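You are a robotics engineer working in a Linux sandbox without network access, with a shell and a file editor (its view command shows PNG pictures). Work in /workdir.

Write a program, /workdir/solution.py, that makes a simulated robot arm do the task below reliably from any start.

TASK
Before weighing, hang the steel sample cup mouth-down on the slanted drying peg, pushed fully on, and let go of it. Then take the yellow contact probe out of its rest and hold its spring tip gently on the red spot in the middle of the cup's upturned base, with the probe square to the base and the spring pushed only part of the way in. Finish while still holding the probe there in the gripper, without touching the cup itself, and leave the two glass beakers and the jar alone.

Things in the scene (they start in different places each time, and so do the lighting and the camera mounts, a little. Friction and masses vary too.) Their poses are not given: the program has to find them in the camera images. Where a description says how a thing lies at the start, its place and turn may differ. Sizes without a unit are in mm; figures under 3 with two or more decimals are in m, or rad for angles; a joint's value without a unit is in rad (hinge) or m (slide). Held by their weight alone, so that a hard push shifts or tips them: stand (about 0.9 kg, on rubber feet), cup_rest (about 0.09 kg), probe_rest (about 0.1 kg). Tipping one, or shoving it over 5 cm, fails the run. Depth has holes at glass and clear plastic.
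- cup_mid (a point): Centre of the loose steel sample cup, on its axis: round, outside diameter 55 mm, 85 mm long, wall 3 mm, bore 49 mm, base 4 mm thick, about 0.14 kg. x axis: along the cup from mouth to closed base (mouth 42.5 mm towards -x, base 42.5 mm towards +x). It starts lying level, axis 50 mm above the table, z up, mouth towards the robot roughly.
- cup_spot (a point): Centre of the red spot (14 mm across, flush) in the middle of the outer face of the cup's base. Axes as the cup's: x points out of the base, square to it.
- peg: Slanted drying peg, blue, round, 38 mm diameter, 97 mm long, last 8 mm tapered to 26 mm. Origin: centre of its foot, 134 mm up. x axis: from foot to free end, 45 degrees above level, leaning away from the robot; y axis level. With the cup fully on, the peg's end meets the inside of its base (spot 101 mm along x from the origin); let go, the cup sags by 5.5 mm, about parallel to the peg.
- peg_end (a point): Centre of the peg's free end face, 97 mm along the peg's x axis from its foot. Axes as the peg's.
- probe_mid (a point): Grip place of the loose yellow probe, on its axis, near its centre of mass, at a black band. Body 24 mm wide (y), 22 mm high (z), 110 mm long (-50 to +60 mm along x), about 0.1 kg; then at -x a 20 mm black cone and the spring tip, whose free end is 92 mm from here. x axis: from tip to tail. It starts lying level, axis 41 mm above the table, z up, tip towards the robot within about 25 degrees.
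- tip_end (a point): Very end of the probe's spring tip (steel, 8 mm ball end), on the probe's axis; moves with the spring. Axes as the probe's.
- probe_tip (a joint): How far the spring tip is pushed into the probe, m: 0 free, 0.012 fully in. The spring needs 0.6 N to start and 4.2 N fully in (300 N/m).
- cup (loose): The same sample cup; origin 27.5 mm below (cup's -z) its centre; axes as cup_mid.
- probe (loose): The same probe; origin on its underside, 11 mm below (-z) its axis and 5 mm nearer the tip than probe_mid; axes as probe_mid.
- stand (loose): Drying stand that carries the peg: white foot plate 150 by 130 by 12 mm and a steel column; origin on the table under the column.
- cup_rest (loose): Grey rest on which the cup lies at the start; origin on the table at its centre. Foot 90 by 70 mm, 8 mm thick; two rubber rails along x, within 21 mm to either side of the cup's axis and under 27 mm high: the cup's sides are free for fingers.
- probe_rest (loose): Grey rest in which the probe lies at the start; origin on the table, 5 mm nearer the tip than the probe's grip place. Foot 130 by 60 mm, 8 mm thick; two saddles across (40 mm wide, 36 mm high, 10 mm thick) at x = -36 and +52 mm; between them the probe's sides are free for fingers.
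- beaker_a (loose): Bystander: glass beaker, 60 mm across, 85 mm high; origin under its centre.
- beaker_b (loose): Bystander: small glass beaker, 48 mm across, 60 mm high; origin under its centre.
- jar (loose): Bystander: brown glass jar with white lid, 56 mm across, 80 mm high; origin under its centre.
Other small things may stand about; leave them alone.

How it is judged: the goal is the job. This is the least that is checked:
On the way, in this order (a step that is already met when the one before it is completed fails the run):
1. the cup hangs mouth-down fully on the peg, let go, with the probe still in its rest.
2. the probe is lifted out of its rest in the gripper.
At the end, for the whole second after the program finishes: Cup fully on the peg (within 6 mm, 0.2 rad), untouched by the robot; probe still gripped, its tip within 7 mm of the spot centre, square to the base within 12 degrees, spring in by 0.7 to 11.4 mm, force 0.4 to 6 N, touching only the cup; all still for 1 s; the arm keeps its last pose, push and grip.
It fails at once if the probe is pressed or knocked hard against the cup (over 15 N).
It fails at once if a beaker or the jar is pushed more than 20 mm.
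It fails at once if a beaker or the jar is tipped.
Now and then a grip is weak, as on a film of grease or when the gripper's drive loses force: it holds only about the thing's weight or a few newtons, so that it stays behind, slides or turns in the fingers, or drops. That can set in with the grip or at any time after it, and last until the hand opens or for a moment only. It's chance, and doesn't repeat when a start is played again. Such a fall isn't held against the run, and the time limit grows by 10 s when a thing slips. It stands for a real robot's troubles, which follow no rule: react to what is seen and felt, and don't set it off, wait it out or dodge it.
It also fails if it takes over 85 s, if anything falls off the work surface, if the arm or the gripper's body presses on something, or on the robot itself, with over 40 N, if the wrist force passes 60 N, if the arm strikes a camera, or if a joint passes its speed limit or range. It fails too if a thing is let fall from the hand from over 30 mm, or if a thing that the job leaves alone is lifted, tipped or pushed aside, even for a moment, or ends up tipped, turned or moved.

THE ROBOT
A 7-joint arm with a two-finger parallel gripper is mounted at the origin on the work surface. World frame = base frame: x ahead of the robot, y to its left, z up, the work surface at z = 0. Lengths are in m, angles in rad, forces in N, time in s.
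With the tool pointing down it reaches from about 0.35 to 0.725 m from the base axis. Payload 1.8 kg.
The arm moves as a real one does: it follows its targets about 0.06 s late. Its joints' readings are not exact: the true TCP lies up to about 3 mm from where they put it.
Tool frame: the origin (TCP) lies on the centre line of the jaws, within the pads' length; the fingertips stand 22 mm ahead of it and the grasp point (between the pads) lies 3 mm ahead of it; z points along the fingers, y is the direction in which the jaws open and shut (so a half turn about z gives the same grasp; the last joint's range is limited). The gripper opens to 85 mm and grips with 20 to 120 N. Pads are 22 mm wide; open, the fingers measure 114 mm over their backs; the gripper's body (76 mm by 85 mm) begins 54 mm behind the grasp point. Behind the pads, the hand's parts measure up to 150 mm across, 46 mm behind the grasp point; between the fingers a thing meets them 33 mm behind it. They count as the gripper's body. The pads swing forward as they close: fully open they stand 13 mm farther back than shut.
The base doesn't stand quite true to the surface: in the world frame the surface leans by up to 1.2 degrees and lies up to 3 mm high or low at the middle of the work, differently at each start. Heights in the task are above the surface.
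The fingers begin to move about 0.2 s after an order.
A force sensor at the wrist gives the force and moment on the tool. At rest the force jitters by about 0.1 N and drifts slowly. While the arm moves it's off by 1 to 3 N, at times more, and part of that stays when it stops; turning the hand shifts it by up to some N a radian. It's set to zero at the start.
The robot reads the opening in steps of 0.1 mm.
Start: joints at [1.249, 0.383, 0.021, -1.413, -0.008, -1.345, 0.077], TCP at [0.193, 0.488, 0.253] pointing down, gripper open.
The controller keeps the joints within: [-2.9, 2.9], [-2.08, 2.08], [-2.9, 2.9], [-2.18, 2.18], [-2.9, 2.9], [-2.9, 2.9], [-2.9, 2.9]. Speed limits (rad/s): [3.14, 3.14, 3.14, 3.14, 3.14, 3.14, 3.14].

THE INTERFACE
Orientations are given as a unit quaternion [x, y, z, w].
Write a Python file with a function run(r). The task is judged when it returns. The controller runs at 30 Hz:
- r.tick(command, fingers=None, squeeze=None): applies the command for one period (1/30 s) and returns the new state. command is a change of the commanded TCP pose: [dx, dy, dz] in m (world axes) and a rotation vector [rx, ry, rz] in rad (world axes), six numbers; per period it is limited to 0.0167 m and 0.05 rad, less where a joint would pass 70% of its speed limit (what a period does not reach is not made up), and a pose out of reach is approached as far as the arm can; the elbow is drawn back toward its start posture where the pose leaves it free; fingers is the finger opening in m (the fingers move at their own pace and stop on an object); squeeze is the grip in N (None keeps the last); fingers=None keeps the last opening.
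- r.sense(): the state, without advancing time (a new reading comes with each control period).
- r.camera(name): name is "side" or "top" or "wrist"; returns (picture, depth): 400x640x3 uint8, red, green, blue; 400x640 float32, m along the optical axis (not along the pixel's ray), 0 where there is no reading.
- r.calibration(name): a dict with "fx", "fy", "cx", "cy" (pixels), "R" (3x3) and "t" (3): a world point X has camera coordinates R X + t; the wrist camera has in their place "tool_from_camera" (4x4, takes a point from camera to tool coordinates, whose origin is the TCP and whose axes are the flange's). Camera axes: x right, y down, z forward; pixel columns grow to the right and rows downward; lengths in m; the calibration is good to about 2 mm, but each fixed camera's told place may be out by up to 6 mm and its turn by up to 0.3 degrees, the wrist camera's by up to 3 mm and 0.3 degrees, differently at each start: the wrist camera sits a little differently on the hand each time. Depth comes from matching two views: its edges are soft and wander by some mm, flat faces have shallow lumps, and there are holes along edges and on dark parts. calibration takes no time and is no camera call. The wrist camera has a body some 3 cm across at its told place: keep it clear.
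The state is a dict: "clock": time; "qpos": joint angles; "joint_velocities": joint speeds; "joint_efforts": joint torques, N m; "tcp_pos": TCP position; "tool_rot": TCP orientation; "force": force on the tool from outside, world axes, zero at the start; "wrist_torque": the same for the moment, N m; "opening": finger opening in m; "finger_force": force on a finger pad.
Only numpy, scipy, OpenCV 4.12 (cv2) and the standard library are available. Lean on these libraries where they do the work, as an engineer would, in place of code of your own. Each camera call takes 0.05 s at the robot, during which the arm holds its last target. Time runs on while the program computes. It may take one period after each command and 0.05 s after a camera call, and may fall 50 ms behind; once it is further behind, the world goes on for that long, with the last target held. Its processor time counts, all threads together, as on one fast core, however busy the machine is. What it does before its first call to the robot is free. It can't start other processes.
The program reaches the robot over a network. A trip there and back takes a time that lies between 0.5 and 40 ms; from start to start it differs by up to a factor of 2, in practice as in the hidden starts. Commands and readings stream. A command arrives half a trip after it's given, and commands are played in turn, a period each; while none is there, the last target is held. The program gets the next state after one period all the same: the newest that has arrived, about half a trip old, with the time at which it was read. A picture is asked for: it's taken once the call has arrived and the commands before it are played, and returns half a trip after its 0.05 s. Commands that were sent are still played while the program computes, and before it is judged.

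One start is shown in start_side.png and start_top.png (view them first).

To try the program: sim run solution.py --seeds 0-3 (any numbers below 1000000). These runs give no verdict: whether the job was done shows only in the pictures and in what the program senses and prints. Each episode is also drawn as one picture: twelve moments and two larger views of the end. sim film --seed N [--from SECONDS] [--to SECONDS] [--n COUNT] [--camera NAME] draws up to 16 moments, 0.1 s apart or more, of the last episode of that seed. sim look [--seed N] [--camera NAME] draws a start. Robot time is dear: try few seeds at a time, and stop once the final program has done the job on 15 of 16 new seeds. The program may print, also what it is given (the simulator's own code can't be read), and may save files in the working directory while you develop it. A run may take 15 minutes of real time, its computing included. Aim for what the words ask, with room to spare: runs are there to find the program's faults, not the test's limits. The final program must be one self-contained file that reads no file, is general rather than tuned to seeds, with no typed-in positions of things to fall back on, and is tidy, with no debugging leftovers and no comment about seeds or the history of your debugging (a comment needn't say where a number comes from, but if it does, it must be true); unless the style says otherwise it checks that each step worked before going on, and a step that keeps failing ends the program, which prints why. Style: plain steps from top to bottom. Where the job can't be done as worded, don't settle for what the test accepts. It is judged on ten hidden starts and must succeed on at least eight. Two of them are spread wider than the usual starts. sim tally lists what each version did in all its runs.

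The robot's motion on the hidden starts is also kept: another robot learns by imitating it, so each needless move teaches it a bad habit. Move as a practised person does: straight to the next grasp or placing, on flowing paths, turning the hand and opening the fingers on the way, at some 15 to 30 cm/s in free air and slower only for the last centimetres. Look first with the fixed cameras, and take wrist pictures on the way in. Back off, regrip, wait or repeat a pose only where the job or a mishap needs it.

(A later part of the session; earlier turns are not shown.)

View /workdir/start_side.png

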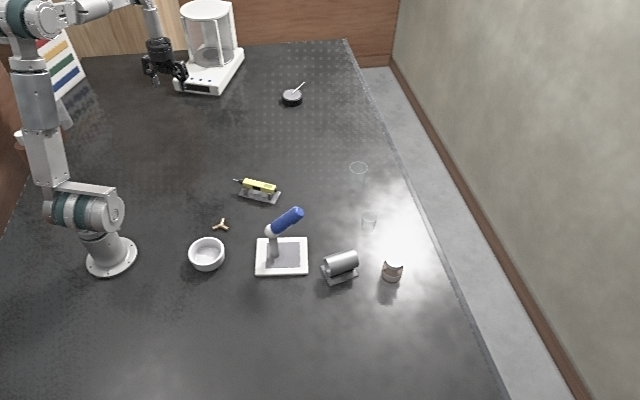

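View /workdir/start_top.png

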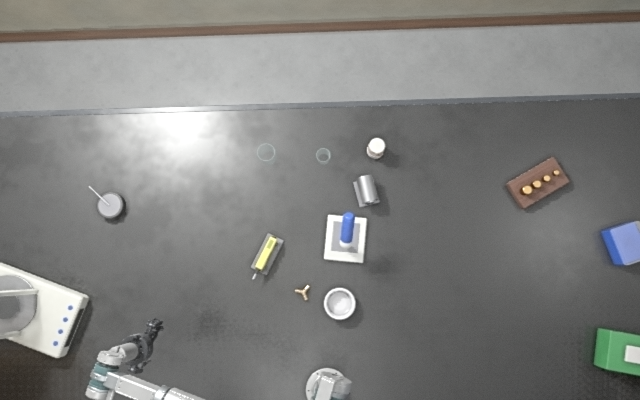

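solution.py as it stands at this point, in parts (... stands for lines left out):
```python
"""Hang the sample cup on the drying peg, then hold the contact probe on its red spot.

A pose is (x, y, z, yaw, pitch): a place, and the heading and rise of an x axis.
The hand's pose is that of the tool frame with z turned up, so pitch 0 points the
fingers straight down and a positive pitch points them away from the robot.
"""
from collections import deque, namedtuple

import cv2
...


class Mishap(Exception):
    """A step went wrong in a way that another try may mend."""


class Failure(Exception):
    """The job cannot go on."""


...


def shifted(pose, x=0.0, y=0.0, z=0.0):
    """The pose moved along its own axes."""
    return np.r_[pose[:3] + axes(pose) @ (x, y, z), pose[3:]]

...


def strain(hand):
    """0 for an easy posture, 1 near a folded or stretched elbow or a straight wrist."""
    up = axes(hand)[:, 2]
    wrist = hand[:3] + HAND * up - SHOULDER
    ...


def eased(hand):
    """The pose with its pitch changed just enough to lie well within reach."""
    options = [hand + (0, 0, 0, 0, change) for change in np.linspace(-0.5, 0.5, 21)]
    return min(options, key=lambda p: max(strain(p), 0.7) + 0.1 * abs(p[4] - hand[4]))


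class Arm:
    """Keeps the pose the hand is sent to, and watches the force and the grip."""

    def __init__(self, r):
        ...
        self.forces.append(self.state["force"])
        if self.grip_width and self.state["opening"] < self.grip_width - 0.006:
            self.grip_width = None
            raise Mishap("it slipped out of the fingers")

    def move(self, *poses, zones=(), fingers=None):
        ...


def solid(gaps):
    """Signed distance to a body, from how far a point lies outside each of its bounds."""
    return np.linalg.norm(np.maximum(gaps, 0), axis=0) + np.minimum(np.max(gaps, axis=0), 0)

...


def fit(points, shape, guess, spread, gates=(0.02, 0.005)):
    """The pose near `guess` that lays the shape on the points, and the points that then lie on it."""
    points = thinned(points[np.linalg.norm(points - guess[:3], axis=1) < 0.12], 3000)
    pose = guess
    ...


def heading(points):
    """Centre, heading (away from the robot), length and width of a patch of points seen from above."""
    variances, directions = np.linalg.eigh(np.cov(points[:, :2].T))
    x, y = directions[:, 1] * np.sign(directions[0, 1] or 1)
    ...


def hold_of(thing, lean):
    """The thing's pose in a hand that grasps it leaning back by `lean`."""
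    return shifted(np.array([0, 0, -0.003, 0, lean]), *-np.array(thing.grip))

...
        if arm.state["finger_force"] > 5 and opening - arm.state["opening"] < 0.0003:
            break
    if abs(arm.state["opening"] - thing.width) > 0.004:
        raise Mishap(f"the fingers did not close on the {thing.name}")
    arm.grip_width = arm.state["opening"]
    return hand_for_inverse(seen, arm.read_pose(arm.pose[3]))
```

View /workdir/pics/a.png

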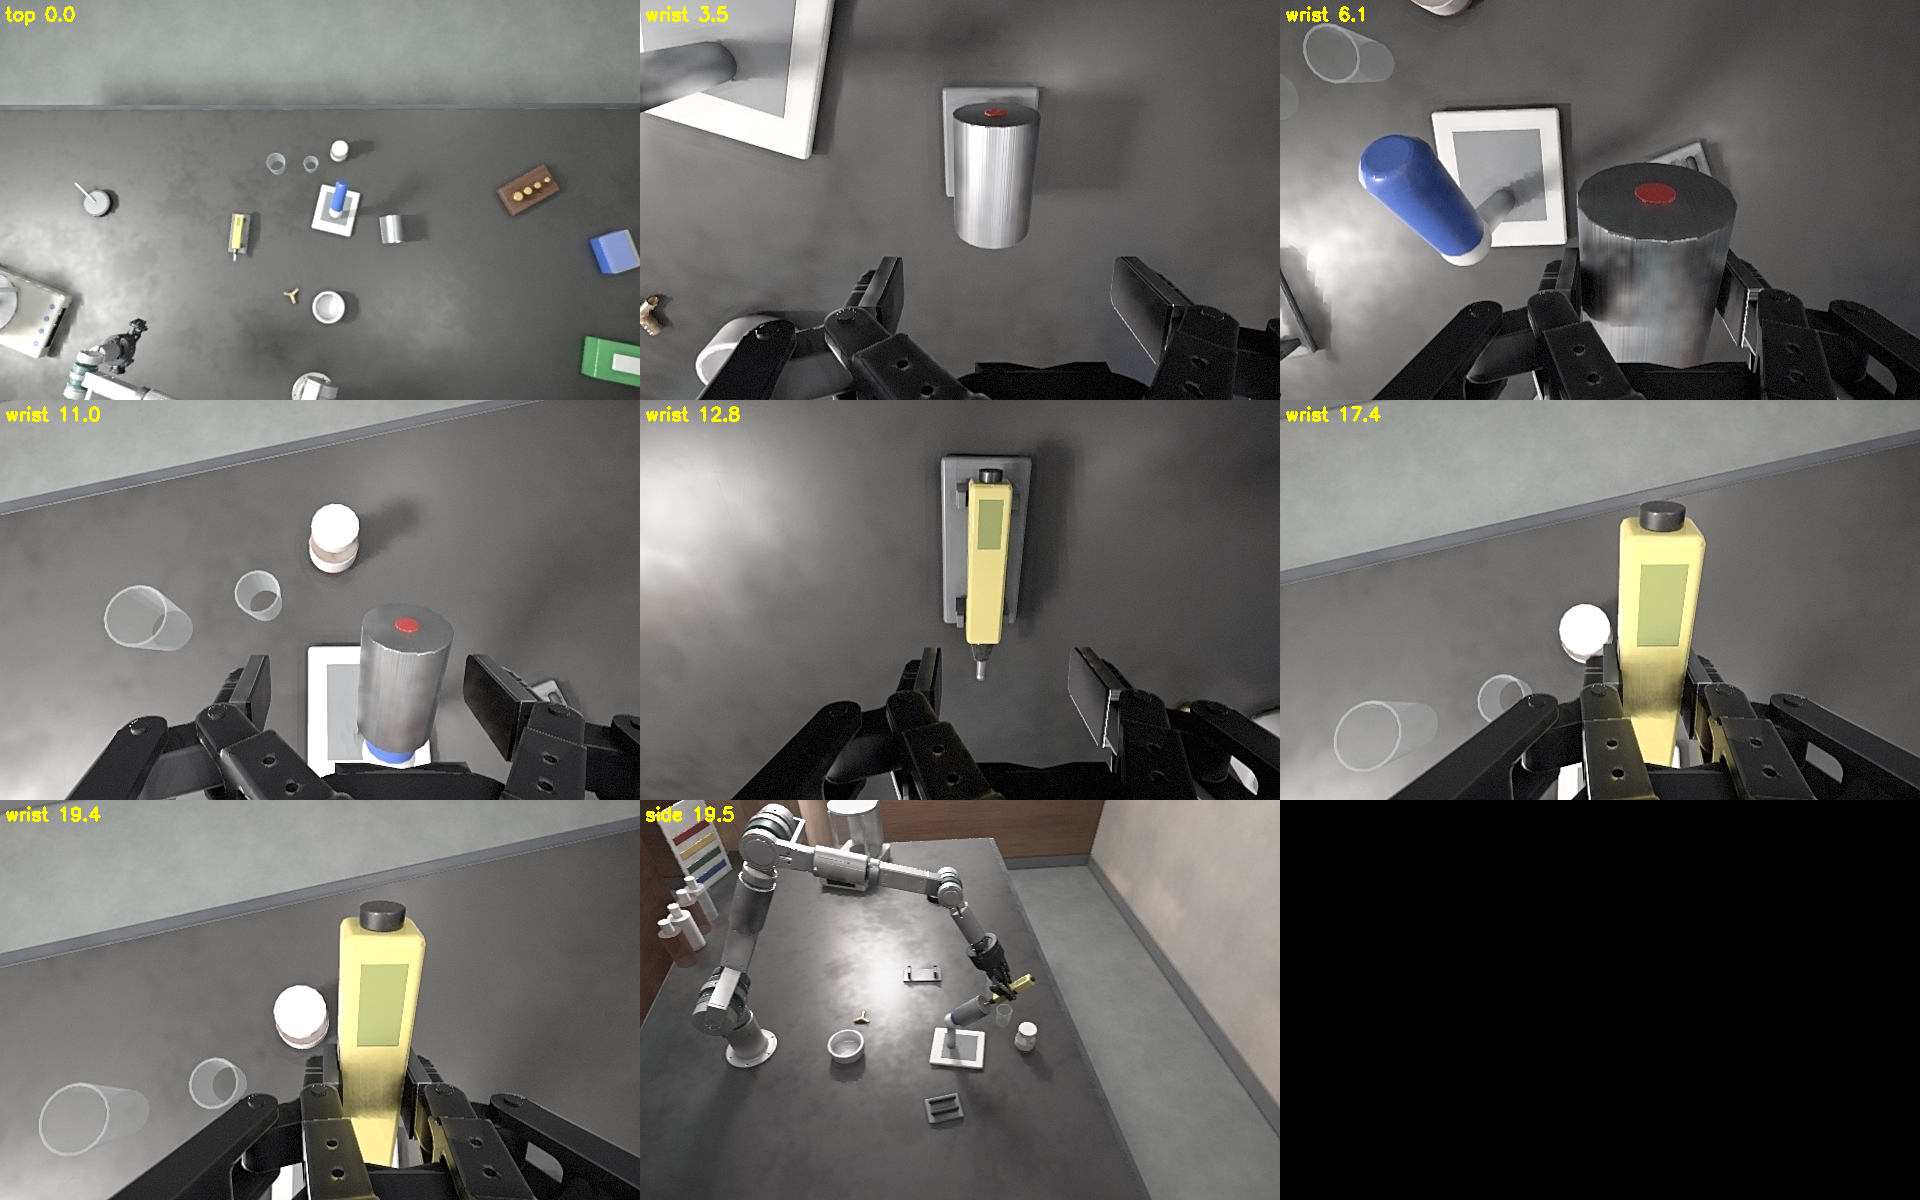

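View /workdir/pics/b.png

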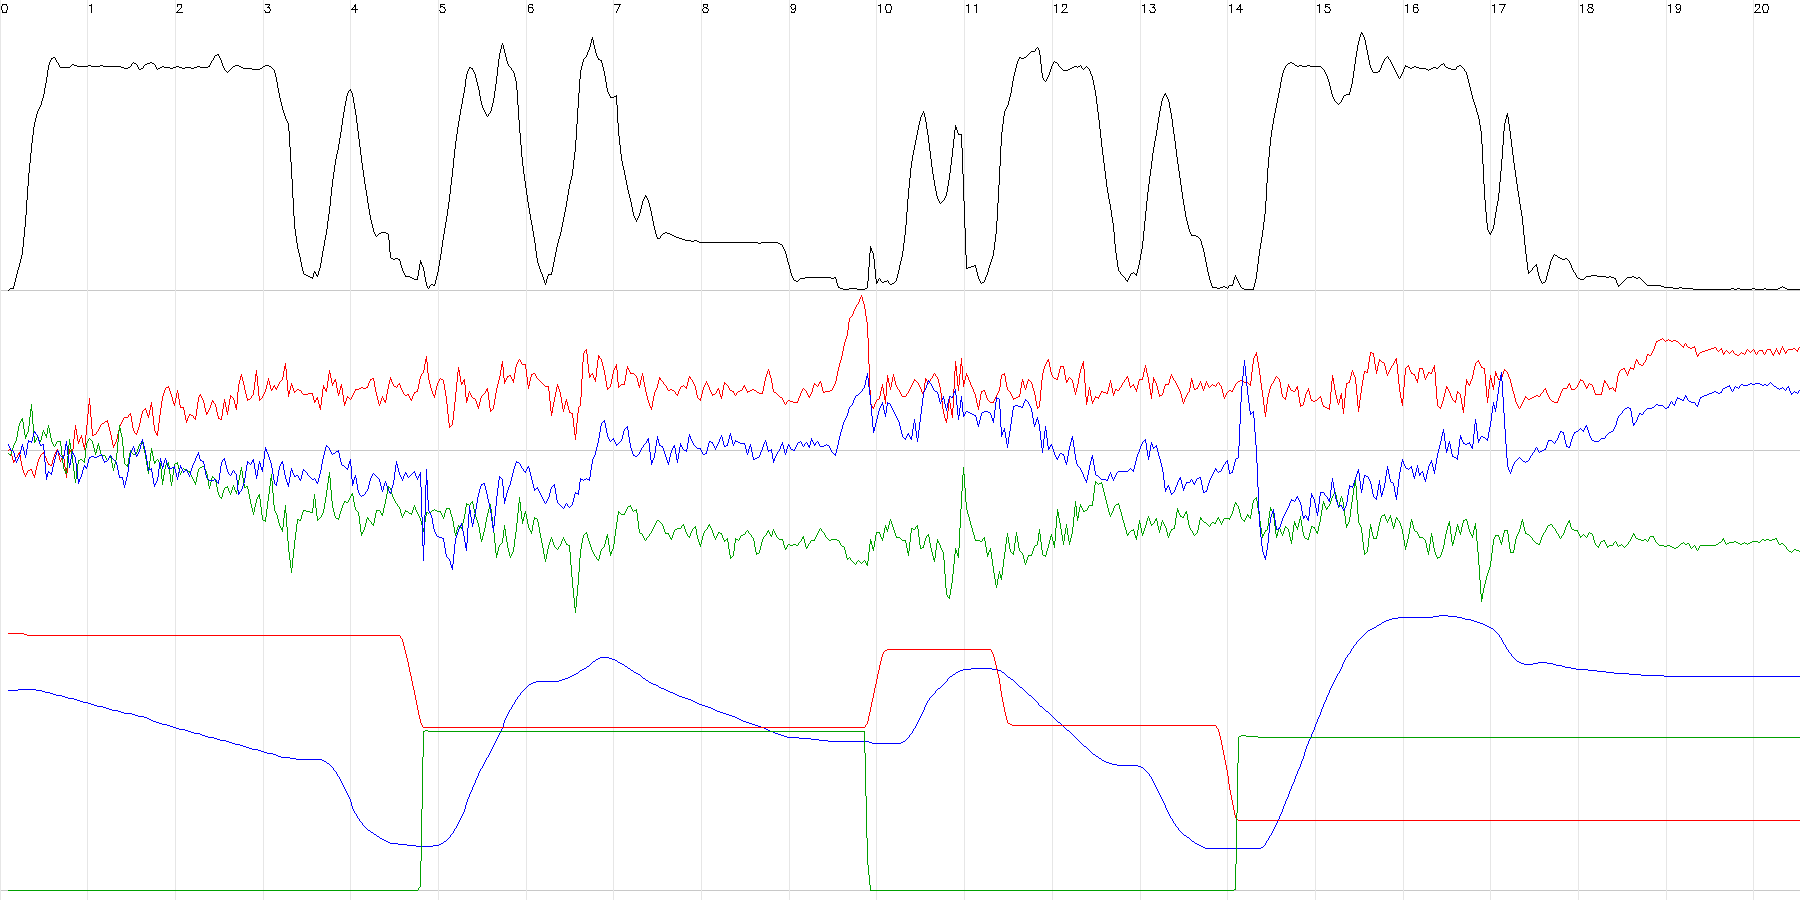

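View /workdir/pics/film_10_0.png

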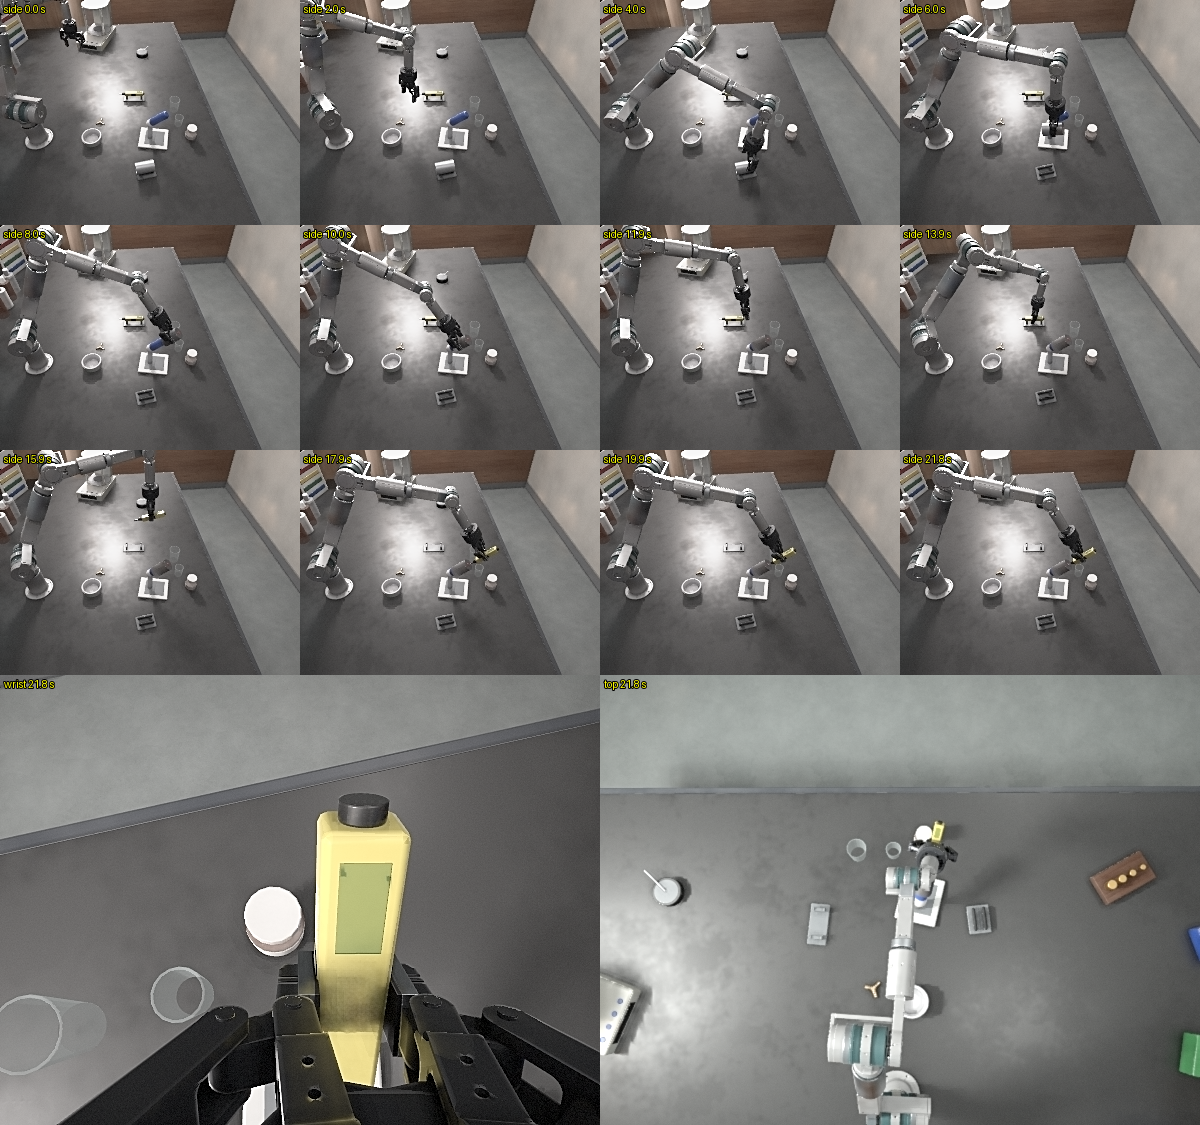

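```bash
cd /workdir; cat > solution.py <<'E'
"""Hang the sample cup on the drying peg, then hold the contact probe on its red spot.

A pose is (x, y, z, yaw, pitch): a place, and the heading and rise of an x axis.
The hand's pose is that of the tool frame with z turned up, so pitch 0 points the
fingers straight down and a positive pitch points them away from the robot.
The peg's pose is that of its free end. Units are m, rad, N and s.
"""
from collections import deque, namedtuple

import cv2
import numpy as np
from scipy.interpolate import BSpline
from scipy.ndimage import gaussian_filter1d
from scipy.optimize import least_squares
from scipy.spatial.transform import Rotation

# The things.
CUP_RADIUS, CUP_HALF, CUP_BASE, CUP_SAG = 0.0275, 0.0425, 0.004, 0.0055
PEG_RADIUS, PEG_LENGTH, PEG_PITCH, PEG_END_HEIGHT = 0.019, 0.097, np.pi / 4, 0.2026
PROBE_TIP, SPRING_START, SPRING_RATE, SPRING_TRAVEL = 0.092, 0.6, 300.0, 0.012

# The robot. The balls (x, y, z, radius) cover the hand and its camera.
PERIOD = 1 / 30
SHOULDER = np.array([0.0, 0.0, 0.214])
UPPER_ARM, FOREARM, HAND, FINGERTIP = 0.441, 0.367, 0.287, 0.022
MAX_TWIST = 2.65
FLIP = np.diag([1.0, -1.0, -1.0])
HAND_BALLS = [(0, 0.045, -0.005, 0.018), (0, -0.045, -0.005, 0.018),
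              (0, 0.052, 0.043, 0.025), (0, -0.052, 0.043, 0.025),
              (0, 0, 0.09, 0.05), (0, 0, 0.16, 0.05), (0.068, 0.016, 0.122, 0.025)]

# How the job is done.
SPEED, ACCELERATION, TURN_RADIUS = 0.27, 0.8, 0.22
SQUEEZE = 50
HOVER, STANDOFF, SPRING_PUSH = 0.11, 0.018, 0.006
TRIES = 4


class Mishap(Exception):
    """A step went wrong in a way that another try may mend."""


class Failure(Exception):
    """The job cannot go on."""


# ---------------------------------------------------------------- poses

def axes(pose):
    cy, sy, cp, sp = np.cos(pose[3]), np.sin(pose[3]), np.cos(pose[4]), np.sin(pose[4])
    return np.array([[cy * cp, -sy, -cy * sp], [sy * cp, cy, -sy * sp], [sp, 0.0, cp]])


def local(points, pose):
    return (points - pose[:3]) @ axes(pose)


def shifted(pose, x=0.0, y=0.0, z=0.0):
    """The pose moved along its own axes."""
    return np.r_[pose[:3] + axes(pose) @ (x, y, z), pose[3:]]


def raised(pose, height):
    return pose + (0, 0, height, 0, 0)


def levelled(pose):
    return pose * (1, 1, 1, 1, 0)


def hand_for(pose, held):
    """The hand's pose that brings a thing, lying at `held` in the hand, to `pose`."""
    return shifted(pose - (0, 0, 0, 0, held[4]), *-held[:3])


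def carried(hand, held):
    """The pose of a thing that lies at `held` in the hand."""
    return shifted(hand, *held[:3]) + (0, 0, 0, 0, held[4])


def wrapped(angle):
    return (angle + np.pi) % (2 * np.pi) - np.pi


def within_twist(pose):
    """The pose with a yaw that the last joint can reach."""
    bearing = np.arctan2(pose[1], pose[0])
    return np.r_[pose[:3], bearing + np.clip(wrapped(pose[3] - bearing), -MAX_TWIST, MAX_TWIST), pose[4]]


def strain(hand):
    """0 for an easy posture, 1 near a folded or stretched elbow or a straight wrist."""
    up = axes(hand)[:, 2]
    wrist = hand[:3] + HAND * up - SHOULDER
    span = np.linalg.norm(wrist)
    droop = np.arccos(np.clip((span**2 + FOREARM**2 - UPPER_ARM**2) / (2 * span * FOREARM), -1, 1))
    forearm = axes([0, 0, 0, np.arctan2(wrist[1], wrist[0]), np.arcsin(wrist[2] / span) - droop])[:, 0]
    bend = np.arccos(np.clip(-forearm @ up, -1, 1))
    return max(0.0, (0.46 - span) / 0.07, (span - 0.70) / 0.09, (0.7 - bend) / 0.5)


def eased(hand):
    """The pose with its pitch changed just enough to lie well within reach."""
    options = [hand + (0, 0, 0, 0, change) for change in np.linspace(-0.5, 0.5, 21)]
    return min(options, key=lambda p: max(strain(p), 0.8) + 0.1 * abs(p[4] - hand[4]))


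# ---------------------------------------------------------------- shapes

def solid(gaps):
    """Signed distance to a body, from how far a point lies outside each of its bounds."""
    return np.linalg.norm(np.maximum(gaps, 0), axis=0) + np.minimum(np.max(gaps, axis=0), 0)


def cup_shape(p):
    return solid([abs(p[:, 0]) - CUP_HALF, np.hypot(p[:, 1], p[:, 2]) - CUP_RADIUS])


def peg_shape(p):
    radial = np.hypot(p[:, 1], p[:, 2])
    taper = 0.8 * (radial - 0.013) + 0.6 * p[:, 0]
    return np.max([p[:, 0], -PEG_LENGTH - p[:, 0], radial - PEG_RADIUS, taper], axis=0)


def probe_shape(p):
    return solid([abs(p[:, 0] - 0.005) - 0.055, abs(p[:, 1]) - 0.012, abs(p[:, 2]) - 0.011])


def stand_gap(points, peg):
    """Distance from the points to the stand's column and to the peg with room for the cup on it."""
    p = local(points, peg)
    foot = shifted(peg, x=-PEG_LENGTH - 0.01)
    arm = solid([abs(p[:, 0] + 0.058) - 0.062, np.hypot(p[:, 1], p[:, 2]) - CUP_RADIUS - CUP_SAG])
    column = solid([points[:, 2] - foot[2], np.linalg.norm(points[:, :2] - foot[:2], axis=1) - 0.02])
    return np.minimum(arm, column)


def clearance(hand, balls, peg):
    return np.min(stand_gap(hand[:3] + balls[:, :3] @ axes(hand).T, peg) - balls[:, 3])


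# ---------------------------------------------------------------- moving

def curve(corners, count):
    """Poses along the polygon with its corners rounded."""
    degree = min(2, len(corners) - 1)
    knots = np.r_[[0] * degree, np.linspace(0, 1, len(corners) - degree + 1), [1] * degree]
    return BSpline(knots, np.array(corners), degree)(np.linspace(0, 1, count))


def path(corners, zones=()):
    """Poses along the curve from rest to rest, one a period, each with the distance still to go.

    Each zone (distance from the end, speed) slows the last stretch down.
    """
    poses = curve(corners, 600)
    steps = np.diff(poses, axis=0)
    lengths = 1e-9 + np.maximum(np.linalg.norm(steps[:, :3], axis=1),
                                TURN_RADIUS * np.linalg.norm(steps[:, 3:], axis=1))
    along = np.r_[0, np.cumsum(lengths)]
    bend = np.linalg.norm(np.diff(steps[:, :3] / lengths[:, None], axis=0), axis=1) / lengths[1:]
    limit = np.r_[0, np.minimum(SPEED, np.sqrt(ACCELERATION / (bend + 1e-6))), 0]
    for distance, speed in zones:
        limit = np.where(along[-1] - along < distance, np.minimum(limit, speed), limit)
    ramp = 2 * ACCELERATION * along
    speeds = np.sqrt(np.maximum(0, np.minimum(
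        np.minimum.accumulate(limit**2 - ramp) + ramp,
        np.minimum.accumulate((limit**2 + ramp)[::-1])[::-1] - ramp)))
    times = np.r_[0, np.cumsum(2 * lengths / (speeds[1:] + speeds[:-1] + 1e-9))]
    ticks = np.arange(0, times[-1] + 2 * PERIOD, PERIOD)
    done = gaussian_filter1d(np.interp(ticks, times, along), 1.0, mode="nearest")
    done[-1] = along[-1]
    return zip(np.column_stack([np.interp(done, along, column) for column in poses.T]), along[-1] - done)


class Arm:
    """Keeps the pose the hand is sent to, and watches the force and the grip."""

    def __init__(self, r):
        self.r = r
        self.state = r.sense()
        self.pose = np.zeros(5)
        self.pose = self.actual()
        self.sent = deque([self.pose] * 4, maxlen=4)
        self.forces = deque([self.state["force"]] * 12, maxlen=12)
        self.held = None
        self.grip_width = None

    def actual(self):
        x = Rotation.from_quat(self.state["tool_rot"]).as_matrix()[:, 0]
        yaw = self.pose[3] + wrapped(np.arctan2(x[1], x[0]) - self.pose[3])
        return np.r_[self.state["tcp_pos"], yaw, np.arcsin(x[2])]

    def force(self):
        return np.mean(list(self.forces)[-6:], axis=0)

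    def jolt(self):
        """How much the force has just changed; the sensor's slow wander drops out."""
        forces = np.array(self.forces)
        return np.linalg.norm(forces[-2:].mean(axis=0) - forces[:6].mean(axis=0))

    def step(self, pose, fingers=None, trim=True):
        """One period towards `pose`. At low speed, what the arm is off by is trimmed out."""
        move = pose[:3] - self.pose[:3]
        turn = Rotation.from_matrix(axes(pose) @ axes(self.pose).T).as_rotvec()
        if trim:
            due = self.sent[0]
            pace = np.linalg.norm((pose - due) * (1, 1, 1, TURN_RADIUS, TURN_RADIUS)) / (4 * PERIOD)
            gain = 0.1 / (1 + (pace / 0.05)**2)
            actual = Rotation.from_quat(self.state["tool_rot"]).as_matrix() @ FLIP
            move = move + gain * (due[:3] - self.state["tcp_pos"])
            turn = turn + gain * Rotation.from_matrix(axes(due) @ actual.T).as_rotvec()
        self.state = self.r.tick(np.r_[move, turn], fingers=fingers, squeeze=SQUEEZE)
        self.pose = pose
        self.sent.append(pose)
        self.forces.append(self.state["force"])
        if self.held is not None and self.state["opening"] < self.grip_width - 0.006:
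            self.held = None
            stride = self.sent[-1] - self.sent[-2]
            for share in (0.8, 0.6, 0.4, 0.2):
                self.step(self.pose + share * stride, fingers=self.grip_width + 0.025)
            raise Mishap("it slipped out of the fingers")

    def move(self, *corners, zones=(), fingers=None):
        """A move through free air."""
        for pose, _ in path([self.pose, *corners], zones):
            self.step(pose, fingers)
        for _ in range(30):
            if np.all(abs(self.actual() - self.pose) < (0.012, 0.012, 0.012, 0.06, 0.06)):
                break
            self.step(self.pose, fingers)

    def press(self, *corners, zones, watch, limit):
        """A move that stops, and returns True, if it meets something within its last `watch` metres."""
        for pose, left in path([self.pose, *corners], zones):
            self.step(pose, trim=left > 0.012)
            if left < watch and self.jolt() > limit:
                return True
        return False

    def hold(self, periods, trim=False):
        for _ in range(periods):
            self.step(self.pose, trim=trim)

    def release(self, gape):
        self.held = None
        for _ in range(30):
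            self.step(self.pose, fingers=gape, trim=False)
            if self.state["opening"] > gape - 0.015:
                return
        raise Failure("the fingers do not open")


def travel(arm, goal, peg, thing=None, leave=0.0, entry=(), fingers=None):
    """Take the shortest curve to the goal that keeps the hand, and the thing in it, off the stand.

    It sets off straight up if `leave` is given, and comes in over the corners of `entry`.
    """
    load = [(*shifted(arm.held, x)[:3], radius) for x, radius in thing.balls] if thing else []
    balls = np.array(HAND_BALLS + load)
    first = [raised(arm.pose, leave)] if leave else []
    start, end = [arm.pose, *first][-1], [*entry, goal][0]
    ends = [(pose[:3], clearance(pose, balls, peg) - 0.003) for pose in (arm.pose, goal)]
    most_strain = max(1.0, strain(arm.pose), strain(goal)) + 0.01

    def is_free(hand):
        wanted = min(0.035, *(gap + 0.3 * np.linalg.norm(hand[:3] - place) for place, gap in ends))
        return clearance(hand, balls, peg) > wanted and strain(hand) < most_strain

    bulges = [start + share * (end - start) + np.r_[size * direction, 0, 0]
              for share in (0.1, 0.4, 0.7, 0.95)
              for direction in (np.array([0, 0, 1]), axes(peg)[:, 0])
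              for size in np.arange(0.03, 0.3, 0.04)]
    bulges.sort(key=lambda p: np.linalg.norm((p - start)[:3]) + np.linalg.norm((p - end)[:3]))
    for middle in [None, *bulges]:
        corners = [*first, *([] if middle is None else [eased(middle)]), *entry, goal]
        if all(map(is_free, curve([arm.pose, *corners], 24)[-2:0:-1])):
            return arm.move(*corners, fingers=fingers)
    raise Failure("there is no free way past the stand")


# ---------------------------------------------------------------- seeing

View = namedtuple("View", "points valid hsv eye rays in_hand")


def look(arm, name="wrist"):
    """A picture with each pixel's point and ray in the world, and from the wrist its point in the hand's frame."""
    lens = arm.r.calibration(name)
    before = arm.r.sense()
    picture, depth = arm.r.camera(name)
    after = arm.r.sense()
    rays = np.ones(depth.shape + (3,), np.float32)
    rays[..., 0] = (np.arange(depth.shape[1]) - lens["cx"]) / lens["fx"]
    rays[..., 1] = ((np.arange(depth.shape[0]) - lens["cy"]) / lens["fy"])[:, None]
    seen = rays * depth[..., None]
    in_hand = None
    if name == "wrist":
        mount = lens["tool_from_camera"]
        tool = Rotation.from_quat([before["tool_rot"], after["tool_rot"]]).mean().as_matrix()
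        turn = tool @ mount[:3, :3]
        eye = (before["tcp_pos"] + after["tcp_pos"]) / 2 + tool @ mount[:3, 3]
        in_hand = cv2.transform(seen, FLIP @ mount[:3])
    else:
        turn, eye = lens["R"].T, -lens["R"].T @ lens["t"]
    return View(cv2.transform(seen, np.c_[turn, eye]), depth > 0, cv2.cvtColor(picture, cv2.COLOR_RGB2HSV),
                eye, cv2.transform(rays, turn), in_hand)


def blue(view):
    return cv2.inRange(view.hsv, (100, 80, 25), (125, 255, 255)) > 0


def not_blue(view):
    return ~blue(view)


def yellow(view):
    return cv2.inRange(view.hsv, (18, 45, 50), (38, 255, 255)) > 0


def red(view):
    return (cv2.inRange(view.hsv, (0, 90, 30), (8, 255, 255))
            | cv2.inRange(view.hsv, (170, 90, 30), (180, 255, 255))) > 0


def beyond_hand(view):
    return view.valid & (view.in_hand[..., 2] < -0.028)


def thinned(points, count):
    return points[::max(1, len(points) // count)].astype(float)


def fit(points, shape, guess, spread, reach=0.02):
    """The pose near `guess` that lays the shape on the points, and the points that then lie on it."""
    points = thinned(points[np.linalg.norm(points - guess[:3].astype(np.float32), axis=1) < 0.12], 3000)
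    pose = guess
    for gate in (reach, 0.005):
        near = thinned(points[abs(shape(local(points, pose))) < gate], 400)
        if len(near) < 30:
            return guess, near[:0]

        def misfit(p):
            gaps = shape(local(near, p)) / 0.001
            softened = np.sign(gaps) * np.sqrt(np.log1p(gaps**2))
            return np.r_[softened * np.sqrt(100 / len(near)), (p - guess) / spread]

        pose = least_squares(misfit, pose, x_scale=(1, 1, 1, 25, 25), ftol=1e-3, max_nfev=15).x
    return pose, points[abs(shape(local(points, pose))) < 0.0025]


def covers(points, pose, length):
    """Whether the points show at least that length of the thing at the pose."""
    return len(points) > 150 and np.ptp(np.percentile(local(points, pose)[:, 0], (1, 99))) > length


def outline(points):
    """Centre, heading (away from the robot), length and width of a patch of points seen from above."""
    variances, directions = np.linalg.eigh(np.cov(points[:, :2].T))
    x, y = directions[:, 1] * np.sign(directions[0, 1] or 1)
    width, length = np.sqrt(12 * np.abs(variances))
    return points[:, :2].mean(axis=0), np.arctan2(y, x), length, width


def patches(mask, least, bridge=1):
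    """The mask's patches of at least so many pixels, largest first; gaps under `bridge` pixels do not part them."""
    joined = cv2.dilate(mask.astype(np.uint8), np.ones((bridge, bridge), np.uint8))
    _, labels = cv2.connectedComponents(joined)
    sizes = np.bincount(labels[mask])
    return (mask & (labels == i) for i in np.argsort(-sizes) if sizes[i] >= least)


def table_in(view):
    """The table's plane z = a x + b y + c, and each pixel's height above it (NaN outside the work area)."""
    x, y, z = np.moveaxis(view.points, -1, 0)
    reach = x * x + y * y
    inside = view.valid & (x > 0.1) & (reach > 0.22**2) & (reach < 0.82**2) & (abs(y) < 0.58)
    floor = thinned(view.points[inside & (abs(z) < 0.03)], 2000)
    terms = np.c_[floor[:, :2], np.ones(len(floor))]
    flat = np.ones(len(floor), bool)
    for tolerance in (0.012, 0.007, 0.004):
        plane = np.linalg.lstsq(terms[flat], floor[flat, 2], rcond=None)[0]
        flat = abs(terms @ plane - floor[:, 2]) < tolerance
    a, b, c = plane.astype(np.float32)
    return plane, np.where(inside, z - a * x - b * y - c, np.nan)


def find_peg(view, plane, height):
    for patch in patches(blue(view) & (height > 0.1) & (height < 0.25), 80):
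        centre, yaw, _, _ = outline(view.points[patch])
        end = centre + 0.032 * np.array([np.cos(yaw), np.sin(yaw)])
        return np.r_[end, plane @ (*end, 1) + PEG_END_HEIGHT, yaw, PEG_PITCH]


def find_cup(view, height):
    for patch in patches((height > 0.036) & (height < 0.1), 120):
        back = view.points[patch & (height > np.percentile(height[patch], 85) - 0.02)]
        centre, yaw, length, width = outline(back)
        if 0.066 < length < 0.1 and 0.033 < width < 0.064 and length > 1.3 * width:
            return np.r_[centre, np.percentile(back[:, 2], 80) - CUP_RADIUS, yaw, 0]


def find_probe(view, height):
    for patch in patches(yellow(view) & (height > 0.008) & (height < 0.1), 60, bridge=5):
        body = view.points[patch]
        centre, yaw, length, width = outline(body)
        if 0.07 < length < 0.14 and width < 0.04:
            return np.r_[centre, np.percentile(body[:, 2], 70) - 0.011, yaw, 0]


def cup_is_reversed(view, cup):
    """Whether the end that faces the camera lacks the red spot."""
    marks = view.points[red(view) & view.valid]
    return np.sum(np.linalg.norm(marks - shifted(cup, x=CUP_HALF)[:3], axis=1) < 0.02) < 10


def probe_is_reversed(view, probe):
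    """Whether the cone sticks out at the end taken for the tail."""
    p = local(view.points[beyond_hand(view)], shifted(probe, x=0.005))
    stub = p[(abs(abs(p[:, 0]) - 0.08) < 0.012) & (abs(p[:, 1]) < 0.005) & (abs(p[:, 2] - 0.003) < 0.008), 0]
    return np.sum(stub > 0) > np.sum(stub < 0)


# `end` is where the body ends along +x, `grip` the place that goes to the TCP, `balls` (x, radius) cover the thing.
Thing = namedtuple("Thing", "name shape colour find is_reversed width end gape grip balls")
CUP = Thing("cup", cup_shape, not_blue, find_cup, cup_is_reversed, 0.055, CUP_HALF, 0.085,
            (0.006, 0, 0.006), [(-0.02, 0.036), (0.02, 0.036)])
PROBE = Thing("probe", probe_shape, yellow, find_probe, probe_is_reversed, 0.024, 0.06, 0.055,
              (-0.002, 0, 0.002), [(-0.084, 0.008), (-0.055, 0.016), (-0.02, 0.016), (0.05, 0.02)])


def see_held(arm, view, thing):
    """Measure how the thing now lies in the hand."""
    x, y, z = np.moveaxis(view.in_hand, -1, 0)
    near = view.valid & (x * x + z * z < 0.11**2) & (abs(y) < thing.width / 2 + 0.005)
    off_hand = (x > 0.045) | ((z < 0.03) & ((abs(x) > 0.018) | (abs(y) < thing.width / 2 - 0.005)))
    points = thinned(view.in_hand[near & off_hand & thing.colour(view)], 1500)
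    spread = (0.02, 0.003, 0.02, 0.003, 0.5)
    for turn in (0, 0.35, -0.35, 0.7, -0.7, 1.05, -1.05):
        held, on = fit(points, thing.shape, arm.held + (0, 0, 0, 0, turn), spread, reach=0.03)
        if len(on) < 150:
            continue
        slide = np.percentile(local(on, held)[:, 0], 99) - thing.end
        if abs(slide) > 0.002:
            held, on = fit(points, thing.shape, shifted(held, x=slide), spread, reach=0.005)
        if len(on) > 0.88 * len(points) and covers(on, held, 0.015):
            arm.held = held
            return
    raise Mishap(f"the {thing.name} cannot be made out in the hand")


def see_peg(view, guess):
    peg, on = fit(view.points[beyond_hand(view) & blue(view)], peg_shape, guess, (0.02, 0.02, 0.01, 0.15, 0.02))
    if not covers(on, peg, 0.05):
        raise Mishap("the wrist camera does not see the peg")
    return peg


def see_spot(view, peg):
    """The pose of the red spot if the cup hangs on the peg, else None."""
    free = beyond_hand(view)
    marks = red(view) & free
    p = local(view.points[marks], peg)
    marks[marks] = (abs(p[:, 0] - 0.035) < 0.05) & (np.hypot(p[:, 1], p[:, 2]) < 0.03)
    if marks.sum() < 20:
        return None
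    guess = shifted(np.r_[np.median(view.points[marks], axis=0), peg[3:]], x=-CUP_HALF)
    cup, on = fit(view.points[free & not_blue(view)], cup_shape, guess, (0.005, 0.005, 0.005, 0.05, 0.05), 0.008)
    return shifted(cup, x=CUP_HALF) if covers(on, cup, 0.03) else None


# ---------------------------------------------------------------- picking up and putting back

def hold_at(thing, lean):
    """The thing's pose in a hand that grasps it leaning back by `lean`."""
    return shifted(np.array([0, 0, 0, 0, lean]), *-np.array(thing.grip))


def best_hold(thing, source, target, peg):
    """The grasp that leaves the arm at ease both where it takes the thing and where it brings it."""
    def cost(held):
        grasp = hand_for(source, held)
        worst = max(0.4, strain(grasp), strain(raised(grasp, 0.05)), strain(hand_for(target, held)))
        gap = min(clearance(raised(grasp, height), np.array(HAND_BALLS), peg) for height in (0, 0.05, 0.1))
        return worst + 0.2 * abs(held[4] - 0.25) + 20 * max(0, 0.015 - gap)
    return min((hold_at(thing, lean) for lean in np.linspace(0, 0.55, 12)), key=cost)


def inspect(arm, thing, pose, target, peg, astray):
    """Come in above the thing and measure its pose. One that went astray may also lie reversed, or still roll."""
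    for _ in range(6):
        held = best_hold(thing, within_twist(pose), target, peg)
        hover = eased(raised(hand_for(within_twist(pose), held), HOVER))
        travel(arm, shifted(hover, x=0.02 * astray), peg, fingers=thing.gape)
        view = look(arm)
        plane, height = table_in(view)
        points = view.points[beyond_hand(view) & thing.colour(view) & (height > 0.008)]
        seen, on = fit(points[points[:, 2] > pose[2] - 0.012], thing.shape, pose, (0.02, 0.02, 0.02, 0.3, 0.1))
        if not covers(on, seen, 0.06):
            raise Mishap(f"the {thing.name} is not where it was seen")
        if astray and thing.is_reversed(view, seen):
            pose = np.r_[seen[:3], seen[3] + np.pi, -seen[4]]
        elif np.linalg.norm((seen - pose)[:2]) > (0.01 if astray else 0.02):
            pose = seen
        else:
            return seen, held, plane @ (*seen[:2], 1)
    raise Mishap(f"the {thing.name}'s pose is unclear")


def pick(arm, thing, pose, target, peg, astray):
    """Grip the thing, and return the pose it was taken from."""
    pose, held, table = inspect(arm, thing, pose, target, peg, astray)
    grasp = hand_for(within_twist(pose), held)
    grasp[2] = max(grasp[2], table + FINGERTIP + 0.003 + 0.011 * abs(np.sin(grasp[4])))
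    if strain(grasp) > 1.15:
        raise Failure(f"the {thing.name} lies out of reach")
    for hand, left in path([arm.pose, raised(grasp, 0.075), raised(grasp, 0.04), grasp], [(0.015, 0.08)]):
        arm.step(hand, fingers=0.0 if left < 0.002 else None)
        if left < 0.06 and arm.jolt() > 8:
            raise Mishap(f"the hand met something on its way to the {thing.name}")
    for _ in range(30):
        opening = arm.state["opening"]
        arm.step(grasp, trim=opening > thing.width + 0.008)
        if arm.state["finger_force"] > 5 and opening - arm.state["opening"] < 0.0003:
            break
    if abs(arm.state["opening"] - thing.width) > 0.005:
        raise Mishap(f"the fingers did not close on the {thing.name}")
    hand = arm.actual()
    x, _, z = local(pose[:3], hand)
    arm.held, arm.grip_width = np.array([x, 0, z, 0, pose[4] - hand[4]]), arm.state["opening"]
    return within_twist(pose)


def check_hold(arm, view, thing, target):
    """Measure the thing in the hand, and make sure that it can be brought to the target as it lies."""
    see_held(arm, view, thing)
    x, _, z, _, lean = arm.held
    if abs(x) > 0.025 or z < -0.025 or not -0.2 < lean < 0.9 or strain(hand_for(target, arm.held)) > 1.1:
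        raise Mishap(f"the {thing.name} has slid too far in the fingers")


def put_back(arm, thing, source, peg):
    """Lay a badly held thing down where it was taken from."""
    try:
        place = hand_for(source, arm.held * (1, 0, 1, 0, 1))
        place[4] = np.clip(place[4], -0.9, 0.6)
        travel(arm, eased(raised(place, 0.08)), peg, thing)
        arm.press(raised(place, 0.04), raised(place, 0.02), raised(place, -0.001),
                  zones=[(0.06, 0.08), (0.015, 0.03)], watch=0.06, limit=3.5)
    except Mishap as mishap:
        print("Putting it back:", mishap)


def search(arm, thing, peg):
    """Find a thing that was lost from the hand, drawing the arm aside if it hides it."""
    aside = np.array([0.2, 0.42 * np.sign(arm.pose[1] or 1), 0.3, 0.6 * np.sign(arm.pose[1]), 0])
    for attempt in range(4):
        if attempt == 2:
            travel(arm, aside, peg)
        for name in ("wrist", "top", "side"):
            view = look(arm, name)
            pose = thing.find(view, table_in(view)[1])
            if pose is not None:
                return pose
        arm.hold(15)
    raise Failure(f"the {thing.name} is lost: no camera shows it lying within reach")


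def let_go(arm, thing):
    """Open the hand, and rise to where the wrist camera overlooks what lay in it."""
    arm.release(thing.gape)
    if arm.pose[2] < 0.16:
        arm.move(raised(arm.pose, 0.17 - arm.pose[2]))


# ---------------------------------------------------------------- the cup

def seat(peg, out=0.0):
    """The held cup's pose on the peg's axis, `out` short of fully on."""
    return shifted(peg, x=CUP_BASE - CUP_HALF + out, z=-0.001)


def bring_to_peg(arm, peg):
    """Lift the cup to beside the peg, where one picture shows both. Returns the peg's measured pose."""
    ahead, aside, _ = local(arm.pose[:3], levelled(peg))
    outlook = shifted(levelled(peg), np.clip(ahead, -0.04, -0.015), np.copysign(0.125, aside), 0.06)
    outlook[4] = PEG_PITCH / 3 - arm.held[4]
    travel(arm, eased(outlook), peg, CUP, leave=0.13)
    view = look(arm)
    check_hold(arm, view, CUP, seat(peg))
    return see_peg(view, peg)


def push_on(arm, peg, from_beside):
    """Slide the cup down the peg until the peg's end is felt against its base."""
    def hand_at(out):
        return hand_for(seat(peg, out), arm.held)

    def still_out():
        return local(carried(arm.actual(), arm.held)[:3], seat(peg))[0]

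    entry = [(arm.pose + hand_at(0.2)) / 2, hand_at(0.13), hand_at(0.1)] if from_beside else []
    for _ in range(3):
        met = arm.press(*entry, hand_at(-0.008), zones=[(0.1, 0.09), (0.014, 0.018)], watch=0.096, limit=2.8)
        if not met or still_out() < 0.003:
            return
        arm.move(hand_at(still_out() + 0.012))
        check_hold(arm, look(arm), CUP, seat(peg))
        entry = [hand_at(still_out()), hand_at(max(still_out() - 0.008, 0))]
    arm.move(hand_at(0.115))
    raise Mishap("the cup does not go down the peg")


def rise_from_peg(arm, peg, probe):
    """Open the hand and lift it off the cup, towards the probe, to where the wrist camera sees the spot."""
    arm.release(0.08)
    towards = 0.025 * np.sign(local(probe[:3], peg)[1])
    outlook = shifted(raised(np.r_[seat(peg, 0.006)[:3], arm.pose[3:]], 0.105), y=towards)
    arm.move(raised(arm.pose, min(0.08, outlook[2] - arm.pose[2])), outlook)


def hang_cup(arm, cup, peg, probe):
    """Returns the poses of the peg and of the hanging cup's spot."""
    astray = on_peg = False
    for _ in range(TRIES):
        try:
            cup = pick(arm, CUP, cup, seat(peg), peg, astray)
            if not on_peg:
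                peg = bring_to_peg(arm, peg)
            push_on(arm, peg, from_beside=not on_peg)
        except Mishap as mishap:
            print("Cup:", mishap)
            if arm.held is not None:
                put_back(arm, CUP, cup, peg)
        spot = None
        if np.linalg.norm(arm.pose[:3] - seat(peg, 0.05)[:3]) < 0.08:
            rise_from_peg(arm, peg, probe)
            spot = see_spot(look(arm), peg)
        else:
            let_go(arm, CUP)
        if spot is None:
            cup, astray, on_peg = search(arm, CUP, peg), True, False
        elif local(spot[:3], peg)[0] < CUP_BASE + (0.008 if on_peg else 0.004):
            return peg, spot
        else:
            print("Cup: it hangs short of fully on")
            cup, astray, on_peg = shifted(spot, x=-CUP_HALF), False, True
    raise Failure(f"the cup is not on the peg after {TRIES} tries")


# ---------------------------------------------------------------- the probe

def aimed(spot, out):
    """The probe's pose, square to the base, with its free tip `out` before the spot."""
    return shifted(spot, x=PROBE_TIP + out)


def press_spring(arm, spot):
    """Set the tip on the spot and push the spring half way in. Returns the force as it read before they touched."""
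    free = arm.force()
    corners = [arm.pose, *(hand_for(aimed(spot, out), arm.held) for out in (0.011, 0.008, -SPRING_PUSH))]
    for hand, left in path(corners, [(0.025, 0.045), (0.012, 0.018)]):
        arm.step(hand)
        if left > SPRING_PUSH:
            free = arm.force()
        if left < 0.02 and arm.jolt() > 4:
            arm.move(hand_for(aimed(spot, STANDOFF), arm.held))
            break
    return free


def rests_on_spot(arm, spot, free):
    """Whether the probe stays put on the spot. The spring's depth is set by what is both seen and felt."""
    for _ in range(3):
        arm.hold(10, trim=True)
        before = arm.held
        see_held(arm, look(arm), PROBE)
        probe = carried(arm.actual(), arm.held)
        tip = local(shifted(probe, x=-PROBE_TIP)[:3], spot)
        push = (arm.force() - free) @ axes(spot)[:, 0]
        depth = (np.clip((push - SPRING_START) / SPRING_RATE, 0, SPRING_TRAVEL) - tip[0]) / 2
        if np.hypot(tip[1], tip[2]) > 0.0035 or abs(probe[4] - spot[4]) > 0.1 or tip[0] > 0.003:
            return False
        if abs(depth - SPRING_PUSH) > 0.002:
            nudge = np.clip(depth - SPRING_PUSH, -0.003, 0.003)
            arm.move(arm.pose + np.r_[nudge * axes(spot)[:, 0], 0, 0], zones=[(0.01, 0.018)])
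        elif np.all(abs(arm.held - before) < (0.001, 0.001, 0.001, 0.01, 0.012)):
            print(f"Done: the tip is {1000 * np.hypot(tip[1], tip[2]):.1f} mm off the spot's centre, "
                  f"the spring {-1000 * tip[0]:.1f} mm in by sight, at {push:.1f} N.")
            return True
    return False


def touch_spot(arm, spot):
    for _ in range(3):
        check_hold(arm, look(arm), PROBE, aimed(spot, 0))
        if rests_on_spot(arm, spot, press_spring(arm, spot)):
            return
        arm.move(arm.pose + np.r_[(STANDOFF + SPRING_PUSH) * axes(spot)[:, 0], 0, 0])
    raise Mishap("the probe does not stay on the spot")


def hold_probe_on_spot(arm, probe, peg, spot):
    astray = False
    for _ in range(TRIES):
        try:
            probe = pick(arm, PROBE, probe, aimed(spot, 0), peg, astray)
            entry, ready = (hand_for(aimed(spot, out), arm.held) for out in (STANDOFF + 0.05, STANDOFF))
            travel(arm, ready, peg, PROBE, leave=0.13, entry=[entry])
            return touch_spot(arm, spot)
        except Mishap as mishap:
            print("Probe:", mishap)
            if arm.held is not None:
                put_back(arm, PROBE, probe, peg)
        let_go(arm, PROBE)
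        probe, astray = search(arm, PROBE, peg), True
    raise Failure(f"the probe is not on the spot after {TRIES} tries")


# ---------------------------------------------------------------- the job

def survey(arm):
    """The rough poses of the cup, the peg and the probe, from the fixed cameras."""
    found = {}
    for name in ("top", "top", "side", "top", "side"):
        view = look(arm, name)
        plane, height = table_in(view)
        seen = {"cup": find_cup(view, height), "peg": find_peg(view, plane, height), "probe": find_probe(view, height)}
        found = {key: pose for key, pose in seen.items() if pose is not None} | found
        if len(found) == len(seen):
            return found["cup"], found["peg"], found["probe"]
    raise Failure("the fixed cameras do not show the " + " or the ".join(seen.keys() - found.keys()))


def run(r):
    arm = Arm(r)
    try:
        cup, peg, probe = survey(arm)
        peg, spot = hang_cup(arm, cup, peg, probe)
        hold_probe_on_spot(arm, probe, peg, spot)
    except Failure as failure:
        print("Stopped:", failure)
E
cat > trace.py <<'E'


def _wrap(name, fmt):
    f=globals()[name]
    def g(*a,**k):
        t=_tm.process_time(); o=f(*a,**k); print('   ',name,fmt(o,*a)); return o
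    globals()[name]=g
_wrap('survey',lambda o,a:[x.round(3) for x in o])
_wrap('inspect',lambda o,a,th,pose,*r:('%.1f'%a.state['clock'],th.name,o[0].round(4),(o[0]-pose).round(4),round(float(o[1][4]),2)))
_wrap('see_peg',lambda o,v,g:(o.round(4),(o-g).round(4)))
_wrap('see_spot',lambda o,v,p:None if o is None else (local(o[:3],p).round(4),(o-p)[3:].round(3)))
_wrap('search',lambda o,a,*r:('%.1f'%a.state['clock'],o.round(3)))
_wrap('push_on',lambda o,a,p,*r:(local(carried(a.actual(),a.held)[:3],seat(p)).round(4),round(float(a.jolt()),1)))
_sh=see_held
def see_held(arm,view,thing):
    b=arm.held;_sh(arm,view,thing);print('    held %.1f'%arm.state['clock'],thing.name,(arm.held-b).round(4))
E
cat > fake.py <<'E'
# kinematic dry run of the planner over random layouts, no simulator
import solution as S,numpy as np,time,sys
from solution import *
rng=np.random.default_rng(0)
class A:
    def __init__(s):s.pose=np.array([.19,.49,.25,1.2,0]);s.held=None;s.L=[];s.extra=0
    def move(s,*c,zones=(),fingers=None):
        P=np.array([p for p,_ in path([s.pose,*c],zones)]);s.pose=P[-1];s.L.append(P)
bad=0;T=[];W=[];Z=[];PG=[]
for k in range(300):
    peg=np.array([rng.uniform(.47,.72),rng.uniform(-.12,.12),.2026,rng.uniform(-.35,.35),PEG_PITCH])
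    sg=rng.choice([-1,1])
    def place(sg,z):
        while 1:
            p=np.array([rng.uniform(.4,.68),sg*rng.uniform(.08,.38),z,rng.uniform(-.6,.6),0])
            l=local(p[:3],levelled(peg))
            if np.hypot(*p[:2])<.7 and (abs(l[1])>.15 or l[0]>.12) :return p
    cup,probe=place(sg,.05),place(-sg,.041)
    a=A();tm=[]
    try:
        st='cup';h=best_hold(CUP,cup,seat(peg),peg);g=hand_for(cup,h)
        t=time.time();travel(a,eased(raised(g,HOVER)),peg);tm.append(time.time()-t);a.move(raised(g,.075),raised(g,.04),g);a.held=h
        st='out';ahead,aside,_=local(a.pose[:3],levelled(peg))
        o=shifted(levelled(peg),np.clip(ahead,-.04,-.015),np.copysign(.125,aside),.06);o[4]=PEG_PITCH/3-h[4]
        t=time.time();travel(a,eased(o),peg,CUP,leave=.13);tm.append(time.time()-t)
        H=lambda o:hand_for(seat(peg,o),h)
        a.move((a.pose+H(.2))/2,H(.13),H(.1),H(0))
        th=np.linspace(0,6.28,24);rim=np.c_[np.full(24,-.0425),.0275*np.cos(th),.0275*np.sin(th)]
        PG.append(min(peg_shape(local(c[:3]+rim@axes(c).T,peg)).min() for c in (carried(p,h) for p in a.L[-1])))
        a.move(raised(a.pose,.08),shifted(raised(a.pose,.1),y=-sg*.025));a.held=None
        spot=shifted(peg,.004,0,-.0055)
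        st='probe';h2=best_hold(PROBE,probe,aimed(spot,0),peg);g=hand_for(probe,h2)
        t=time.time();travel(a,eased(raised(g,HOVER)),peg);tm.append(time.time()-t);a.move(raised(g,.075),raised(g,.04),g);a.held=h2
        st='spot';t=time.time();travel(a,hand_for(aimed(spot,STANDOFF),h2),peg,PROBE,leave=.13,entry=[hand_for(aimed(spot,STANDOFF+.05),h2)]);tm.append(time.time()-t)
    except Failure as f:
        print(st,f,peg.round(2),cup.round(2),probe.round(2));continue
    T.append(tm);W.append([max(map(strain,P)) for P in a.L]);Z.append([P[:,2].max() for P in a.L])
    if max(W[-1])>1.05:print('strain',np.round(W[-1],2),peg.round(2),cup.round(2),probe.round(2),h[4],h2[4])
print(np.percentile(T,[50,95,100],axis=0).round(3));print(np.percentile(W,[50,95,100],axis=0).round(2));print(np.percentile(Z,[50,95,100],axis=0).round(2),min(PG))
E
export OMP_NUM_THREADS=1; python3 t2.py | grep top; python3 fake.py
```

```text
0 top [ 0.652 -0.089  0.202 -0.269  0.785] [ 0.528 -0.257  0.047  0.151  0.   ] [ 0.523  0.249  0.042 -0.086  0.   ]
1 top [0.508 0.086 0.202 0.194 0.785] [ 0.588 -0.237  0.044  0.368  0.   ] [0.504 0.257 0.036 0.239 0.   ]
2 top [ 0.598  0.053  0.205 -0.21   0.785] [ 0.591 -0.201  0.047 -0.412  0.   ] [0.549 0.286 0.041 0.044 0.   ]
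3 top [0.673 0.003 0.205 0.014 0.785] [ 0.475 -0.243  0.046 -0.38   0.   ] [ 0.544  0.286  0.035 -0.168  0.   ]
4 top [ 0.61  -0.093  0.198 -0.186  0.785] [ 0.548 -0.307  0.045 -0.22   0.   ] [ 0.601  0.159  0.03  -0.206  0.   ]
5 top [ 0.698  0.069  0.203 -0.096  0.785] [ 0.444  0.341  0.053 -0.196  0.   ] [ 0.585 -0.2    0.03  -0.329  0.   ]
6 top [ 0.569  0.067  0.205 -0.081  0.785] [0.561 0.261 0.053 0.278 0.   ] [ 0.498 -0.186  0.042  0.043  0.   ]
7 top [ 0.6   -0.007  0.201 -0.068  0.785] [ 0.477 -0.279  0.041 -0.258  0.   ] [ 0.585  0.179  0.038 -0.557  0.   ]
strain [0.75 1.02 0.92 1.11 1.11 0.22 0.   0.  ] [ 0.49  0.    0.2  -0.11  0.79] [0.6  0.35 0.05 0.37 0.  ] [ 0.44 -0.35  0.04 -0.11  0.  ] 0.25 0.25
out there is no free way past the stand [ 0.63 -0.12  0.2  -0.32  0.79] [ 0.52 -0.25  0.05  0.29  0.  ] [0.46 0.34 0.04 0.42 0.  ]
[[0.004 0.004 0.034 0.004]
 [0.039 0.004 0.044 0.015]
 [0.052 0.005 0.048 0.036]]
[[0.14 0.09 0.27 0.38 0.33 0.05 0.   0.27]
 [0.75 0.78 0.72 0.75 0.66 0.55 0.55 0.7 ]
 [0.8  1.02 0.92 1.11 1.11 0.63 0.63 0.79]]
[[0.25 0.17 0.26 0.29 0.28 0.29 0.15 0.3 ]
 [0.31 0.17 0.26 0.29 0.28 0.3  0.15 0.32]
 [0.34 0.17 0.26 0.29 0.28 0.3  0.15 0.33]] 0.007502360608218031
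```

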